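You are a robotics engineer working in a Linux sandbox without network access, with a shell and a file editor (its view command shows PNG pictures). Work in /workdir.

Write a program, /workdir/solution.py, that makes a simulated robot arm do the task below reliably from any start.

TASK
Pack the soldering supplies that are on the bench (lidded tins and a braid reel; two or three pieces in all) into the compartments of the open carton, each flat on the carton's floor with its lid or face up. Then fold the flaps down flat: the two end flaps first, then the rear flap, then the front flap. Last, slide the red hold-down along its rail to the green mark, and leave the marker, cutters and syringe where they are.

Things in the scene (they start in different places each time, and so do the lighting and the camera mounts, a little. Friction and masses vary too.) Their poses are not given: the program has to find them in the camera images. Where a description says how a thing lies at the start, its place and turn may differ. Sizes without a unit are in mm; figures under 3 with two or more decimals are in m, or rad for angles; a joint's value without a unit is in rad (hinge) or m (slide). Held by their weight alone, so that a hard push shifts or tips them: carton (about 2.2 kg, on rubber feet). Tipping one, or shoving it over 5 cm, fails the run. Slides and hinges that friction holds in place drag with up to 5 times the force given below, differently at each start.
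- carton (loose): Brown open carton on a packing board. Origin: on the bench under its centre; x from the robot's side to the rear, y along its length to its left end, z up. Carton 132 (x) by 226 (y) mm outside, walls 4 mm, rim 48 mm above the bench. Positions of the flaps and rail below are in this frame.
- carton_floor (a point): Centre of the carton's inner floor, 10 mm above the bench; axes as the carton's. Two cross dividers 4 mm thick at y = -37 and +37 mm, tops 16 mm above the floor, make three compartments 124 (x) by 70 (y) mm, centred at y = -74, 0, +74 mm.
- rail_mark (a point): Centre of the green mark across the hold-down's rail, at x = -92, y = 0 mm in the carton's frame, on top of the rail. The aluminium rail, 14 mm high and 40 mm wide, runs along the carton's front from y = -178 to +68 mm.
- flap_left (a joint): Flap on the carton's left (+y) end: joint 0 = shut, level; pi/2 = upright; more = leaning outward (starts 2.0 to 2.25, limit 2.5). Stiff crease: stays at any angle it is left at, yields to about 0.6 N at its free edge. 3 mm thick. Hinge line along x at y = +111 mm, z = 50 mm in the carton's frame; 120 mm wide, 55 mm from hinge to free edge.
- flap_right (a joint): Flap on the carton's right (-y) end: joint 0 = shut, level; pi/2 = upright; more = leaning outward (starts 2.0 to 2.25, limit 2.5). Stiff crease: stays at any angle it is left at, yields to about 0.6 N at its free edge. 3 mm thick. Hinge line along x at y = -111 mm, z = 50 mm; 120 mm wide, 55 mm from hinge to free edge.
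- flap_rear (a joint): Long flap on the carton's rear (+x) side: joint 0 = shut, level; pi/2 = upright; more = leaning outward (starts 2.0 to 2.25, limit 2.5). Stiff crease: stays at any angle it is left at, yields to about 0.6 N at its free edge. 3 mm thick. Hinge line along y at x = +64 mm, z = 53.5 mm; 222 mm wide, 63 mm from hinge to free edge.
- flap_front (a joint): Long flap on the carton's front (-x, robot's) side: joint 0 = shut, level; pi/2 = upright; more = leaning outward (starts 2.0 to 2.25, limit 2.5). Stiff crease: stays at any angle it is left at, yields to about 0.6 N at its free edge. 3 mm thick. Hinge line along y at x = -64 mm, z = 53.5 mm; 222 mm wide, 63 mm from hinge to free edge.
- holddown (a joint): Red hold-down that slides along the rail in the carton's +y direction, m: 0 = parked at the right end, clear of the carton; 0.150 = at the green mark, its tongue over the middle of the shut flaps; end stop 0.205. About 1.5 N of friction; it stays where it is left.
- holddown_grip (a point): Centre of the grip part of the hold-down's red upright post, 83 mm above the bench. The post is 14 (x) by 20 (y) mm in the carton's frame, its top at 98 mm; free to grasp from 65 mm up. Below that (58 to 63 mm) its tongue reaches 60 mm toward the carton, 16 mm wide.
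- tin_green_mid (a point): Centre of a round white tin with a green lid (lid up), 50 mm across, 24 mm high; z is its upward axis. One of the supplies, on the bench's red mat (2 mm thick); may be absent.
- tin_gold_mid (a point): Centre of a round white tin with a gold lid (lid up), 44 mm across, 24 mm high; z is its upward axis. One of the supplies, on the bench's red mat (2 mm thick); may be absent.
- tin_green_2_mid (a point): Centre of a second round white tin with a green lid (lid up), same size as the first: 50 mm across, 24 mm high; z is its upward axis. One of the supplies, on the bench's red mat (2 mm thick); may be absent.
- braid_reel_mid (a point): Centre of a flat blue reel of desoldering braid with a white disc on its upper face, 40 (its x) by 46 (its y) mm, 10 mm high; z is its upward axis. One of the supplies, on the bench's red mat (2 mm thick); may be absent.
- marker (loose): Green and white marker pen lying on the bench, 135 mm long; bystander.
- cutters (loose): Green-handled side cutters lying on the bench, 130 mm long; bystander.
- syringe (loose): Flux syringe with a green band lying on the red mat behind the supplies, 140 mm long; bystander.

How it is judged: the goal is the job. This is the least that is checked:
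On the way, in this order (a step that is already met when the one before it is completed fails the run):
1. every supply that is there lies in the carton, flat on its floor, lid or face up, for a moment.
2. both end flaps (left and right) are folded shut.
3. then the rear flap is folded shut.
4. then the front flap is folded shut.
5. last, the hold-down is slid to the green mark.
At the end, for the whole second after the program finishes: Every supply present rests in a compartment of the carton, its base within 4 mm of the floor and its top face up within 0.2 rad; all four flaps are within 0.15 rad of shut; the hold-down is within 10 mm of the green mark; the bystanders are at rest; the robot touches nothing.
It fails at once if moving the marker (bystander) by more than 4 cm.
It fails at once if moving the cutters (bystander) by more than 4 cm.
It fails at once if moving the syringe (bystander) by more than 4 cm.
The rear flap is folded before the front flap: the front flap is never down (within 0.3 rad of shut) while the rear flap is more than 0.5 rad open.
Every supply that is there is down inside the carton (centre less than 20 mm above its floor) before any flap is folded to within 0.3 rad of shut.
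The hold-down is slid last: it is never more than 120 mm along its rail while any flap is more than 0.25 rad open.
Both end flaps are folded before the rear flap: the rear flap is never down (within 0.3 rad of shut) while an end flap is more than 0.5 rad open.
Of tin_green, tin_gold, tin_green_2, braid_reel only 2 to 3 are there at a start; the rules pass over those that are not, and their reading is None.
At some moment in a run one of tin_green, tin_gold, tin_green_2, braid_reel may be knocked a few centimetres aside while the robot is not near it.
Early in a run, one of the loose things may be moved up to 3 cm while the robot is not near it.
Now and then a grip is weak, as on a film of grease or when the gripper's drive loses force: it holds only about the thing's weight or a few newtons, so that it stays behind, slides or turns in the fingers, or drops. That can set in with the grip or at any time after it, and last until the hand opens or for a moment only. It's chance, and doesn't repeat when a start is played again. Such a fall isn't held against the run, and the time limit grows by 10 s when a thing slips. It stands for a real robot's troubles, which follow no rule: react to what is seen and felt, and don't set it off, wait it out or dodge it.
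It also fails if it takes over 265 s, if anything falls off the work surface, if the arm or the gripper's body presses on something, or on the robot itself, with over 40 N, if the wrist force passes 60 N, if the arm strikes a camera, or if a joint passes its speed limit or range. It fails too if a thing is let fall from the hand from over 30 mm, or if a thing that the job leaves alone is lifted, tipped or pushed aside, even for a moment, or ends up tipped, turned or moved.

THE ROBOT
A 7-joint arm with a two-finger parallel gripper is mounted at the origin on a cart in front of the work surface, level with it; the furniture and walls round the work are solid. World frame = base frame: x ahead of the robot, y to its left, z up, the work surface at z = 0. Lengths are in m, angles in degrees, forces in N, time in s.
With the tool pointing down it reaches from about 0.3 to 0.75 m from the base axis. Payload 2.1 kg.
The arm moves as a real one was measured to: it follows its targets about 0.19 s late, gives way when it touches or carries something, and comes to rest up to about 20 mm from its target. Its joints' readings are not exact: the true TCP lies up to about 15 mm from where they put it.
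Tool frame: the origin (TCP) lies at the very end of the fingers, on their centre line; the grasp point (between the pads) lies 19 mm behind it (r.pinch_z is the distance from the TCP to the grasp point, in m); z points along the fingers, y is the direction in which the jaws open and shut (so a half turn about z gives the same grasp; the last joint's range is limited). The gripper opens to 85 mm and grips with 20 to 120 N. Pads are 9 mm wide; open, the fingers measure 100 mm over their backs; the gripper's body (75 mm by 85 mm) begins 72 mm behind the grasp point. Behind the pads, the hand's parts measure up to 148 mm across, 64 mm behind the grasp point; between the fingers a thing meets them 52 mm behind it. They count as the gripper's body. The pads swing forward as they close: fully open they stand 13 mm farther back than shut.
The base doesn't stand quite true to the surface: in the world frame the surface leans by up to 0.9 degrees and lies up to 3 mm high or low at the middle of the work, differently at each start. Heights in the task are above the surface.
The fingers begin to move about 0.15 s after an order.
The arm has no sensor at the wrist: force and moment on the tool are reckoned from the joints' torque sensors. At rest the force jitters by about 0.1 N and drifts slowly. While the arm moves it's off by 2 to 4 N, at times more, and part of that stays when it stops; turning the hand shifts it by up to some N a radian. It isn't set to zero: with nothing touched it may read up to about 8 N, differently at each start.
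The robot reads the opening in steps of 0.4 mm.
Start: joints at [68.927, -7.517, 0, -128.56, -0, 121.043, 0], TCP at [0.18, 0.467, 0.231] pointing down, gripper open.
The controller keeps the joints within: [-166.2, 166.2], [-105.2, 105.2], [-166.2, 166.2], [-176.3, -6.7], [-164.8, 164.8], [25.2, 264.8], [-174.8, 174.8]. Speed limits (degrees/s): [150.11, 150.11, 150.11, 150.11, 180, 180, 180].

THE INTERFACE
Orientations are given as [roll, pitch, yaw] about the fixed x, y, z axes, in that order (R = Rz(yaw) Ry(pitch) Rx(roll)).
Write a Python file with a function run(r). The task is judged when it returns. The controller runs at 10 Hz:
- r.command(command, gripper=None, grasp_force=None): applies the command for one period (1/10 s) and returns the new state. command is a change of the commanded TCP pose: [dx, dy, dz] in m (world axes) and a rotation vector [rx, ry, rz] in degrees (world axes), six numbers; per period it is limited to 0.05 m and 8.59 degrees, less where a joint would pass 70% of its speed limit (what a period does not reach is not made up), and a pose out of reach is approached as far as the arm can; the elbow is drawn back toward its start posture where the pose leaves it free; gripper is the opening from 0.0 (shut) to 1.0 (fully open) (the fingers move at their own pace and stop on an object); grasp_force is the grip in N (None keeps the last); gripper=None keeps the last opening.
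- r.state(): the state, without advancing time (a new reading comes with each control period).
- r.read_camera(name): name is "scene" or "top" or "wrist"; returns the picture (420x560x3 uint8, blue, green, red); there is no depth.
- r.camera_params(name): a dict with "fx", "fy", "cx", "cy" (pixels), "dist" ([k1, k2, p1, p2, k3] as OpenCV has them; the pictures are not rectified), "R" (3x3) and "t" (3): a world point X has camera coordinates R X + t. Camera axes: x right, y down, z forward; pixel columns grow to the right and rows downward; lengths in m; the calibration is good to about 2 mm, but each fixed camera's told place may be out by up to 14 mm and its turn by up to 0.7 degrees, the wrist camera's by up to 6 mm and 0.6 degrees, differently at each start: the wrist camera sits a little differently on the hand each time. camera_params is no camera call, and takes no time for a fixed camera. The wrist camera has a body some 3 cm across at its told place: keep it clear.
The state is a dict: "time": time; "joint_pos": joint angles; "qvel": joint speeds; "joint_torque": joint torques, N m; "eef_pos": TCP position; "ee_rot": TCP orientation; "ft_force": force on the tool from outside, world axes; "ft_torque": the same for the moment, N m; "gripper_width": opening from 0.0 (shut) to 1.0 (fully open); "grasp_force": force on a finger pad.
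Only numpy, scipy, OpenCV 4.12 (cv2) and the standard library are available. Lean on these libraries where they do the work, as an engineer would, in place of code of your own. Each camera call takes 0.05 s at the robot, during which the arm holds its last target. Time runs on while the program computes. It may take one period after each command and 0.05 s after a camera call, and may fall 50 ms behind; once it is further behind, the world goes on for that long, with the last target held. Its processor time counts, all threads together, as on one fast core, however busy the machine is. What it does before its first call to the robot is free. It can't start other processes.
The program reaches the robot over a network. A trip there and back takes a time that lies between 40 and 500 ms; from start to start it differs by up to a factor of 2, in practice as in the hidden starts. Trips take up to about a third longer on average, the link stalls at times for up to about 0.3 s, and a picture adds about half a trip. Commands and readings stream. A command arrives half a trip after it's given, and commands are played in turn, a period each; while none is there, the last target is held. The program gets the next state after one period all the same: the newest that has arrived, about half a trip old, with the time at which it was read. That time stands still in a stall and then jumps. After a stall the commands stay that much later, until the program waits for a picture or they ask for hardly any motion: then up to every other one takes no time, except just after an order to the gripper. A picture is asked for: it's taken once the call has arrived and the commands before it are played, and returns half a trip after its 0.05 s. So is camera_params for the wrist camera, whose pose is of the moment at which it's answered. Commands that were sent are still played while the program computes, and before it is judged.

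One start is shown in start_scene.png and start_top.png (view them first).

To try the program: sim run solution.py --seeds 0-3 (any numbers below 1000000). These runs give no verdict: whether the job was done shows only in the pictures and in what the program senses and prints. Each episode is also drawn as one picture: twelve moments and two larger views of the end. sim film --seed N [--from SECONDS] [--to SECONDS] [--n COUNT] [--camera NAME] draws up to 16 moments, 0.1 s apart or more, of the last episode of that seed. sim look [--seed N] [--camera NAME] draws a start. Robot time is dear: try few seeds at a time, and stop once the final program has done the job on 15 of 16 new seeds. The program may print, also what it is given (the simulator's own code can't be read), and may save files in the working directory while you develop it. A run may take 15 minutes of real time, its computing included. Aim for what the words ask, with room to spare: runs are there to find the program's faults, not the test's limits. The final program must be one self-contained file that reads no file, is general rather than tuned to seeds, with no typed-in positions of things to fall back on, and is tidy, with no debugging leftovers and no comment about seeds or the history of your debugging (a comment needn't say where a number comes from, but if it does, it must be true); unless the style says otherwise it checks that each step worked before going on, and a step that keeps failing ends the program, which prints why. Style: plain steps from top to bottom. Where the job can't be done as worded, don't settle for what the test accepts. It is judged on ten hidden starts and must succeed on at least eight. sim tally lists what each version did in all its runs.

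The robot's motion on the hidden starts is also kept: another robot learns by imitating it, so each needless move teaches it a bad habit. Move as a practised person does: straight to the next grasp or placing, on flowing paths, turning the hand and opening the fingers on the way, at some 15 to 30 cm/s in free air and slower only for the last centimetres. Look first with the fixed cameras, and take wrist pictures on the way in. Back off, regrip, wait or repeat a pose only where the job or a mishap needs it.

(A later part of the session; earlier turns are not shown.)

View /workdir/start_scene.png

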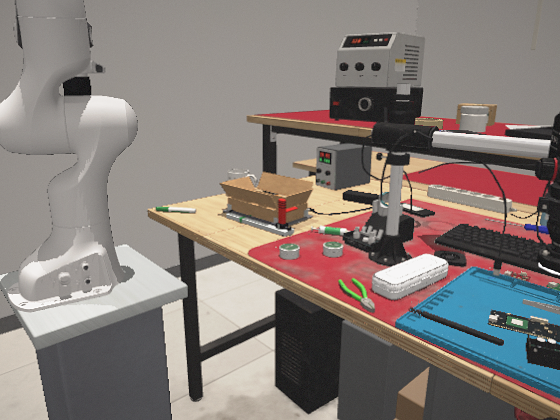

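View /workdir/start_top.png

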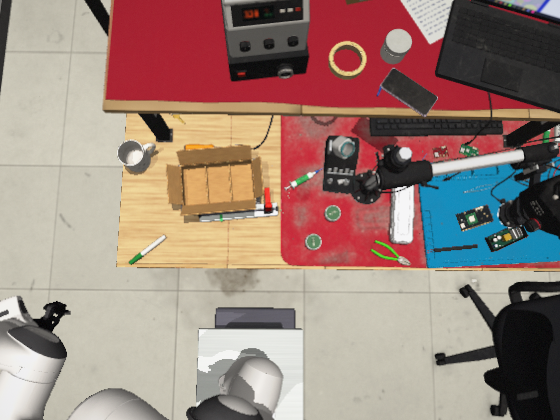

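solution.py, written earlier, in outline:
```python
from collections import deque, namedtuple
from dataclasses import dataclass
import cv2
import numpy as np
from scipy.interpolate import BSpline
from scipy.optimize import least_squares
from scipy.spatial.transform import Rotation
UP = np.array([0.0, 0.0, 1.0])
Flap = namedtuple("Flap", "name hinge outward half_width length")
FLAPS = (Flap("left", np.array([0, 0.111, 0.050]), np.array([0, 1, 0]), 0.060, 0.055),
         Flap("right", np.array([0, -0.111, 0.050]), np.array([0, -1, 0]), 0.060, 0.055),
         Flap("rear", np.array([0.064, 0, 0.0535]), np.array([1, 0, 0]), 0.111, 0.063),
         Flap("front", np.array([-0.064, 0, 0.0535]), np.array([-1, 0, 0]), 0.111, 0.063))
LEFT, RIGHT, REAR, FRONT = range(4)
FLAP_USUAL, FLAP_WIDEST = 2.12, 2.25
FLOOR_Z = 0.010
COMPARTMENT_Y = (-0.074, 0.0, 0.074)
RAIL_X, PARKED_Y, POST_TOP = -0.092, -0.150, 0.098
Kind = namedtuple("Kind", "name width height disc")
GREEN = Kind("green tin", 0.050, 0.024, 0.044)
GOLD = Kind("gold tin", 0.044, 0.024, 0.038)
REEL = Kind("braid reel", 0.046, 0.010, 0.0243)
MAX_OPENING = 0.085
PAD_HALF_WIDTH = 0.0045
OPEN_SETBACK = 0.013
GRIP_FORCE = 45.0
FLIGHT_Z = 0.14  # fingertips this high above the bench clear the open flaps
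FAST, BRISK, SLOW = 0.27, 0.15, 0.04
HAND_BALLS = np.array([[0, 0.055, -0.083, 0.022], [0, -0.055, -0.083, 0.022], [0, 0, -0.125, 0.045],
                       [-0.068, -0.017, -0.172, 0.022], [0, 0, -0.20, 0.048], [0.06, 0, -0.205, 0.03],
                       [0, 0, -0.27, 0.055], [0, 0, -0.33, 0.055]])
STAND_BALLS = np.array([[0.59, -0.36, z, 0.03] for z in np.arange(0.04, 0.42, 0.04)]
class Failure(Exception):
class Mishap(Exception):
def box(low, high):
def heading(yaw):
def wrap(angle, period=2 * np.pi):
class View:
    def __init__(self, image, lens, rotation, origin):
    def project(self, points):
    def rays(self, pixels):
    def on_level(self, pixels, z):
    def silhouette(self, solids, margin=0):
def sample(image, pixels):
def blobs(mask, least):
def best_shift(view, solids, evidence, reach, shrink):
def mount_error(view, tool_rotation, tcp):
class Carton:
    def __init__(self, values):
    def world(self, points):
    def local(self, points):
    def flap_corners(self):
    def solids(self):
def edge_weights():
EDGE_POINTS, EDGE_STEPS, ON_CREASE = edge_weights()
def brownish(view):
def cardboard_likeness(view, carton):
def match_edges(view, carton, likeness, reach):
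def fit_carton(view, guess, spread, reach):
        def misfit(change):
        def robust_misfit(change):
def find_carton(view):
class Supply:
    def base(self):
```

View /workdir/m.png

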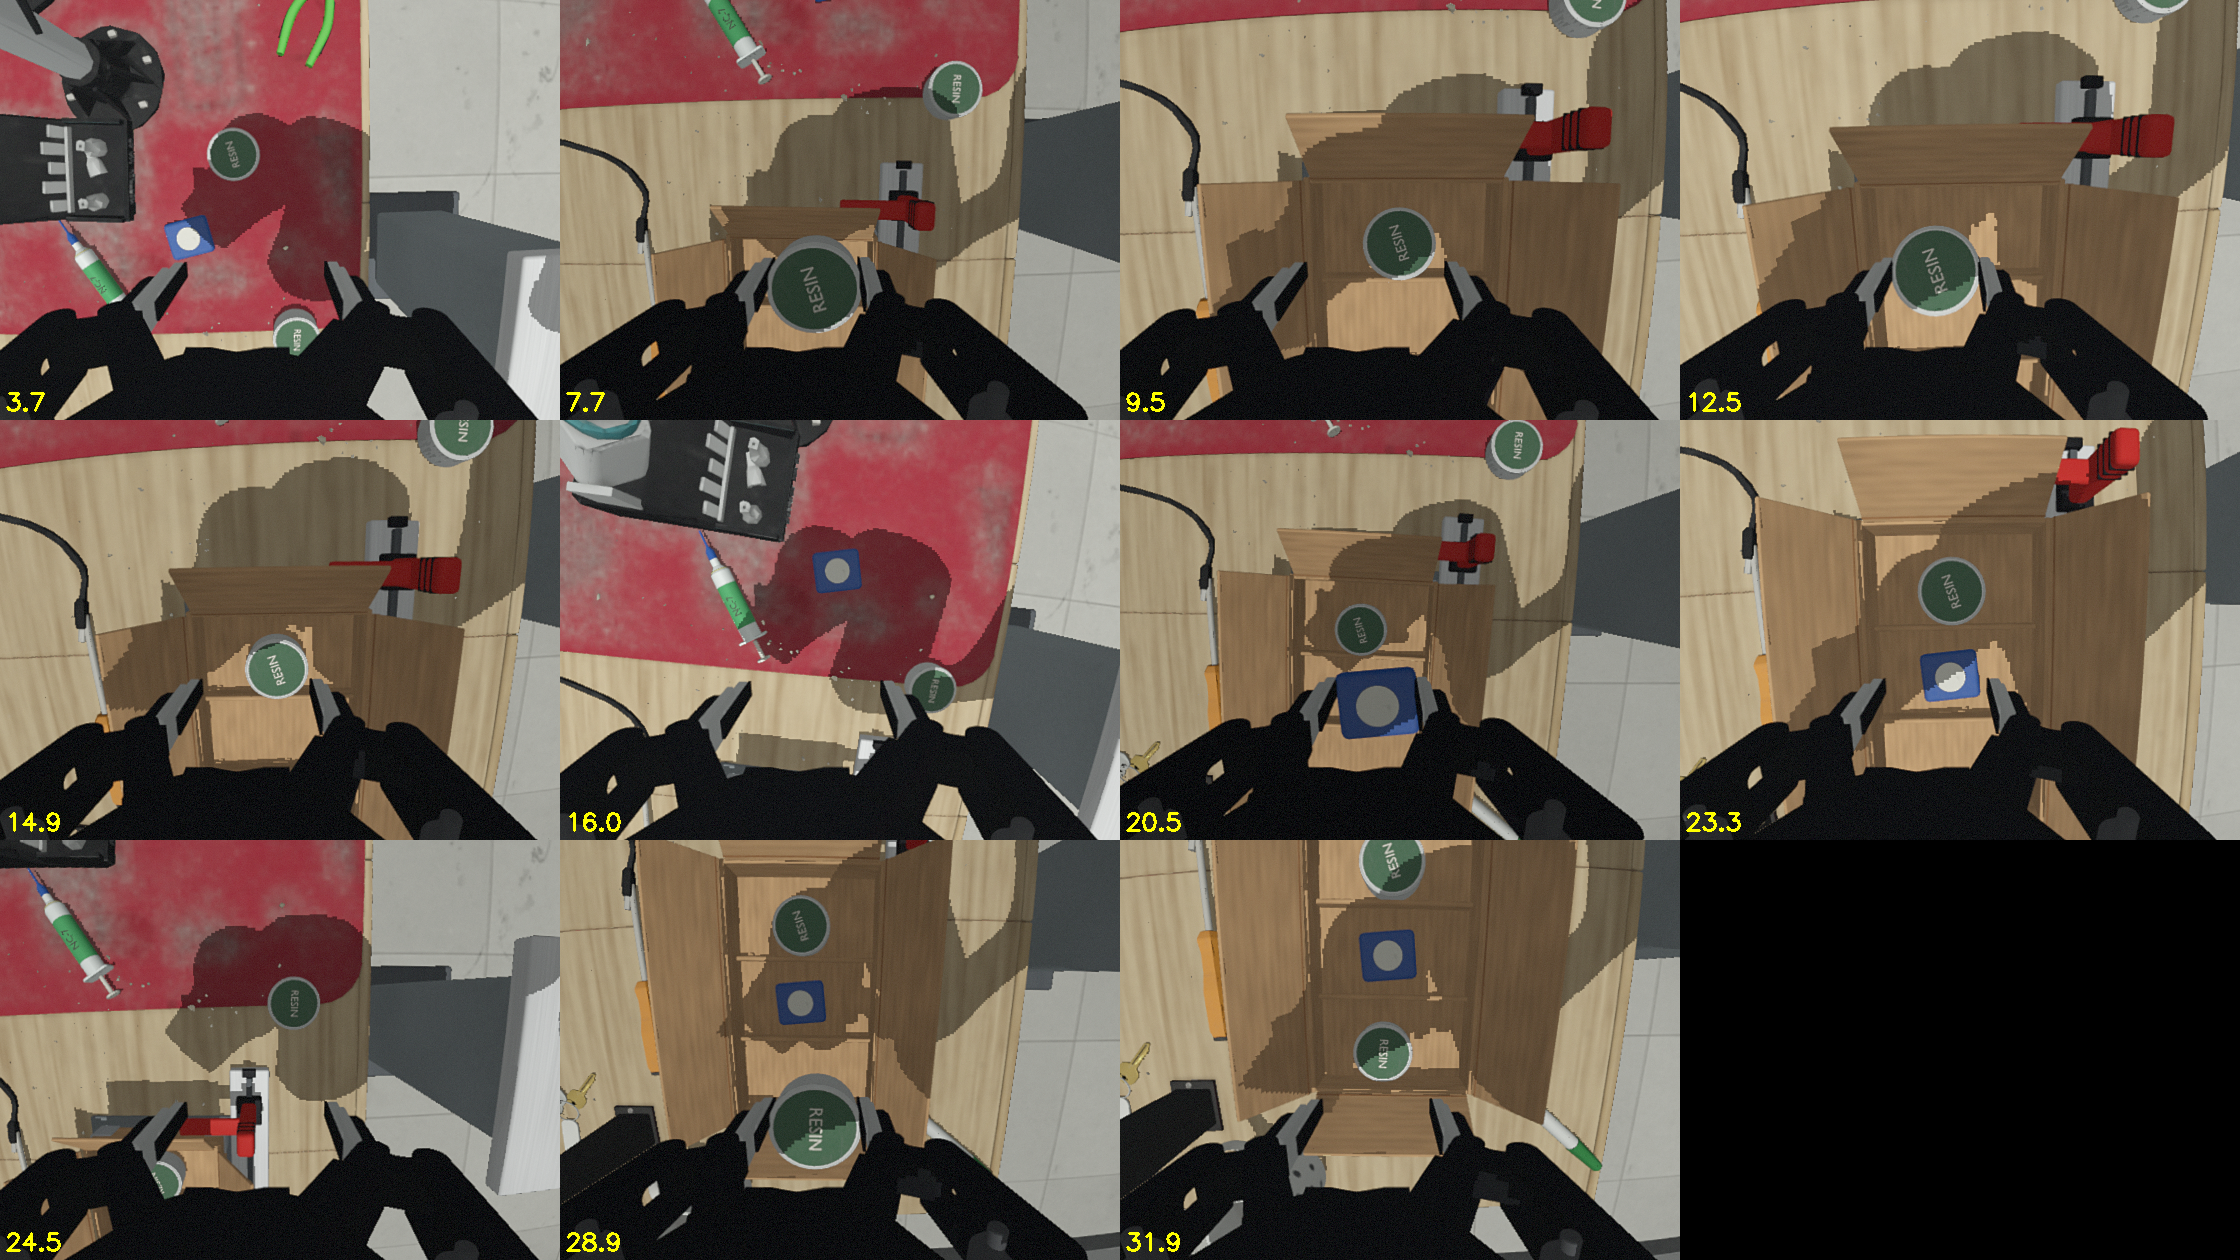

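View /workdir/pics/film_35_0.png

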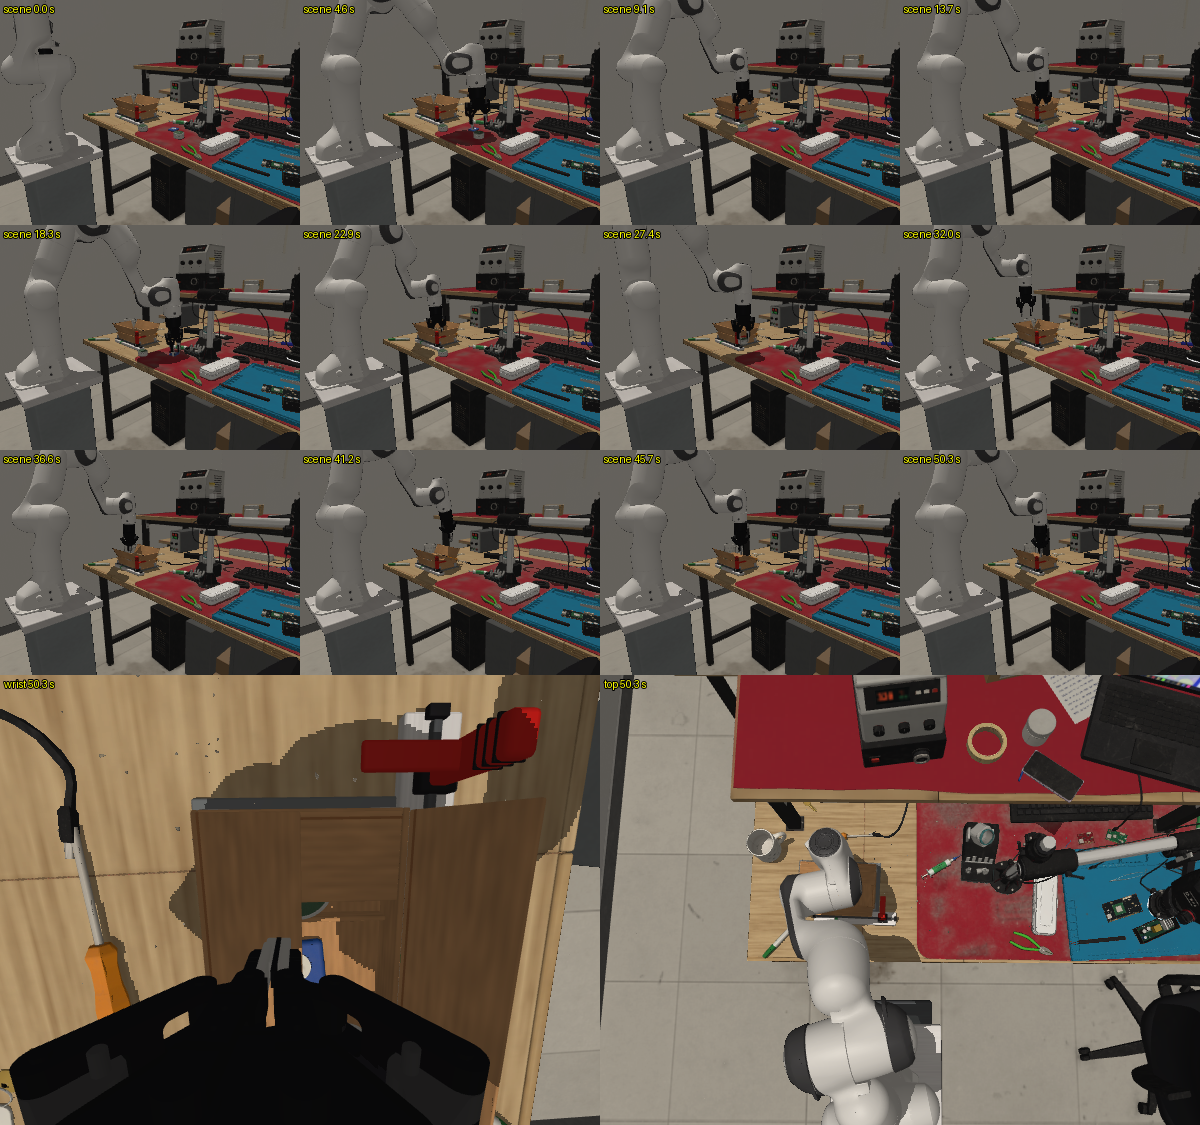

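```bash
cd /workdir; cat > ident.py <<'E'
import pickle,sys,numpy as np
from scipy.spatial.transform import Rotation as Ro
from scipy.optimize import least_squares
from scipy.interpolate import CubicSpline
import solution as S
np.set_printoptions(precision=3,suppress=True,linewidth=200)
DH=[(0,.333,0),(0,0,-1),(0,.316,1),(.0825,0,1),(-.0825,.384,-1),(0,0,1),(.088,0,1)]
def fk(q):
    T=np.eye(4);ax=[];o=[]
    for (a,d,al),t in zip(DH,q):
        al*=np.pi/2;c,s,ca,sa=np.cos(t),np.sin(t),np.cos(al),np.sin(al)
        T=T@np.array([[c,-s,0,a],[s*ca,c*ca,-sa,-d*sa],[s*sa,c*sa,ca,d*ca],[0,0,0,1]]);ax.append(T[:3,2]);o.append(T[:3,3])
    return T,np.array(ax),np.array(o)
def jac(ax,o,p): return np.r_[np.cross(ax,p-o).T,ax.T]
rows=[]
def add(cp,cr,st):
    t=np.array([s['time'] for s in st])
    for k in range(4,len(st)-1):
        if abs(np.diff(t[k-4:k+2])-.1).max()>.02: continue
        s=st[k]
        if any(0<x['grasp_force']<30 for x in st[k-2:k+2]) or np.linalg.norm(s['ft_force']-st[0]['ft_force'])>6.5: continue
        q=np.radians(s['joint_pos']);T,ax,o=fk(q);R=Ro.from_euler('xyz',s['ee_rot'],degrees=True)
        E=np.array([np.r_[cp[k-j]-s['eef_pos'],(cr[k-j]*R.inv()).as_rotvec()] for j in range(4)])
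        qd=np.radians(s['qvel']);qdd=np.radians(st[k+1]['qvel']-st[k-1]['qvel'])/.2
        rows.append((E,jac(ax,o,s['eef_pos']),jac(ax,o,T[:3,3]+.107*T[:3,2]),qd,qdd,q))
    print('tool',T[:3,:3].T@(s['eef_pos']-T[:3,3]),len(rows))
log,_=pickle.load(open('d/probe.pkl','rb'));add([l[0] for l in log],[Ro.from_quat(l[1]) for l in log],[l[2] for l in log])
for n in sys.argv[1:]:
    L=pickle.load(open(f'd/r_{n}.pkl','rb'))['steps'];add([l[1][:3] for l in L],[S.hand_rotation(l[1]) for l in L],[l[3] for l in L])
E,J,Jf,qd,qdd,q=[np.array(x) for x in zip(*rows)]
mov=np.linalg.norm(np.einsum('nij,nj->ni',J[:,:3],qd),axis=1)>.012
E,J,Jf,qd,qdd,q=[x[mov] for x in(E,J,Jf,qd,qdd,q)]
W=np.array([1,1,1,.15,.15,.15])*1000
def err(d):
    i=int(d);return E[:,i]*(1-(d-i))+E[:,i+1]*(d-i)
# joint-space diagonal model
def A(v0): return np.concatenate([J*qd[:,None],J*np.tanh(qd/v0)[:,None],J*qdd[:,None],J],2)
for d in (.5,1,1.25,1.5,2):
  for v0 in (.005,.02):
    a=(A(v0)*W[:,None]).reshape(-1,28);b=(err(d)*W).ravel();x=np.linalg.lstsq(a,b,rcond=None)[0];print(d,v0,(a@x-b).reshape(-1,6).std(0))
    if d==1 and v0==.005: print(x.reshape(4,7))
Kq=np.diag([40,30,50,25,35,25,10.]);Dq=np.diag([4,6,5,5,3,2,1.]);Kx=np.diag([750,750,750,15,15,15.]);Dx=np.diag([37,37,37,2,2,2.])
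for nm,JJ in(('flange',Jf),('tcp',J)):
    def res(x):
        T=JJ.transpose(0,2,1);K=Kq*x[1]+T@np.diag([x[2]]*3+[x[3]]*3)@JJ;D=Dq*x[4]+T@np.diag([x[5]]*3+[x[6]]*3)@JJ
        tau=(D@qd[...,None])[...,0]+x[7:14]*np.tanh(qd/.005)+x[14:21]*qdd+x[21:28]+x[28:35]*qd
        return np.r_[(((J@np.linalg.solve(K,tau[...,None]))[...,0]-err(x[0]))*W).ravel(),(x[1]-1)*100,x[28:35]*.5]
    f=least_squares(res,np.r_[1.2,1,750,15,1,37,2,[.5]*7,[.5]*7,[0]*14],loss='soft_l1',x_scale='jac');print(nm,f.fun[:-8].reshape(-1,6).std(0));print(f.x[:7]);print(f.x[7:].reshape(4,7))
E
python3 ident.py 0
```

```text
tool [ 0.    -0.     0.298] 210
tool [ 0.    -0.     0.298] 502
0.5 0.005 [5.845 5.869 4.836 1.755 1.601 1.532]
0.5 0.02 [5.966 5.894 4.857 1.798 1.598 1.545]
1 0.005 [5.509 5.33  3.893 1.696 1.569 1.391]
[[ 0.123  0.154  0.134  0.163  0.079  0.163  0.133]
 [ 0.003  0.004  0.001  0.006  0.02   0.013  0.023]
 [ 0.013  0.013  0.005  0.015 -0.009  0.007  0.004]
 [ 0.012 -0.009 -0.012 -0.003  0.002 -0.001 -0.004]]
1 0.02 [5.641 5.37  3.913 1.74  1.573 1.392]
1.25 0.005 [5.345 5.182 3.717 1.671 1.554 1.344]
1.25 0.02 [5.476 5.225 3.743 1.714 1.558 1.341]
1.5 0.005 [5.217 5.061 3.633 1.653 1.555 1.305]
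1.5 0.02 [5.345 5.106 3.664 1.695 1.559 1.298]
2 0.005 [5.077 4.901 3.762 1.642 1.603 1.259]
2 0.02 [5.199 4.951 3.798 1.681 1.609 1.243]
flange [2.718 5.109 2.06  1.104 0.78  1.061]
[  1.611   1.    240.466  12.427   0.762   9.023   1.053]
[[ 0.502  0.94   0.576  0.803  0.803  0.659  0.463]
 [ 1.195  0.83   1.085  0.089 -0.243 -0.184 -0.021]
 [-0.311 -0.982  0.252  0.18  -0.172  0.23  -0.079]
 [ 0.416  0.449 -0.513  0.405 -1.24  -0.255 -0.085]]
tcp [2.961 5.215 2.288 1.179 0.878 1.156]
[  1.52    1.    113.515   5.025   0.852   2.779   0.527]
[[ 0.242  0.569  0.549  0.735  0.754  0.677  0.349]
 [ 0.881  0.692  0.773  0.315 -0.217 -0.059  0.014]
 [-0.475 -0.63   0.467  0.137 -0.24   0.137 -0.038]
 [ 1.001 -0.576 -0.551  0.834 -0.874  0.532 -0.08 ]]
```

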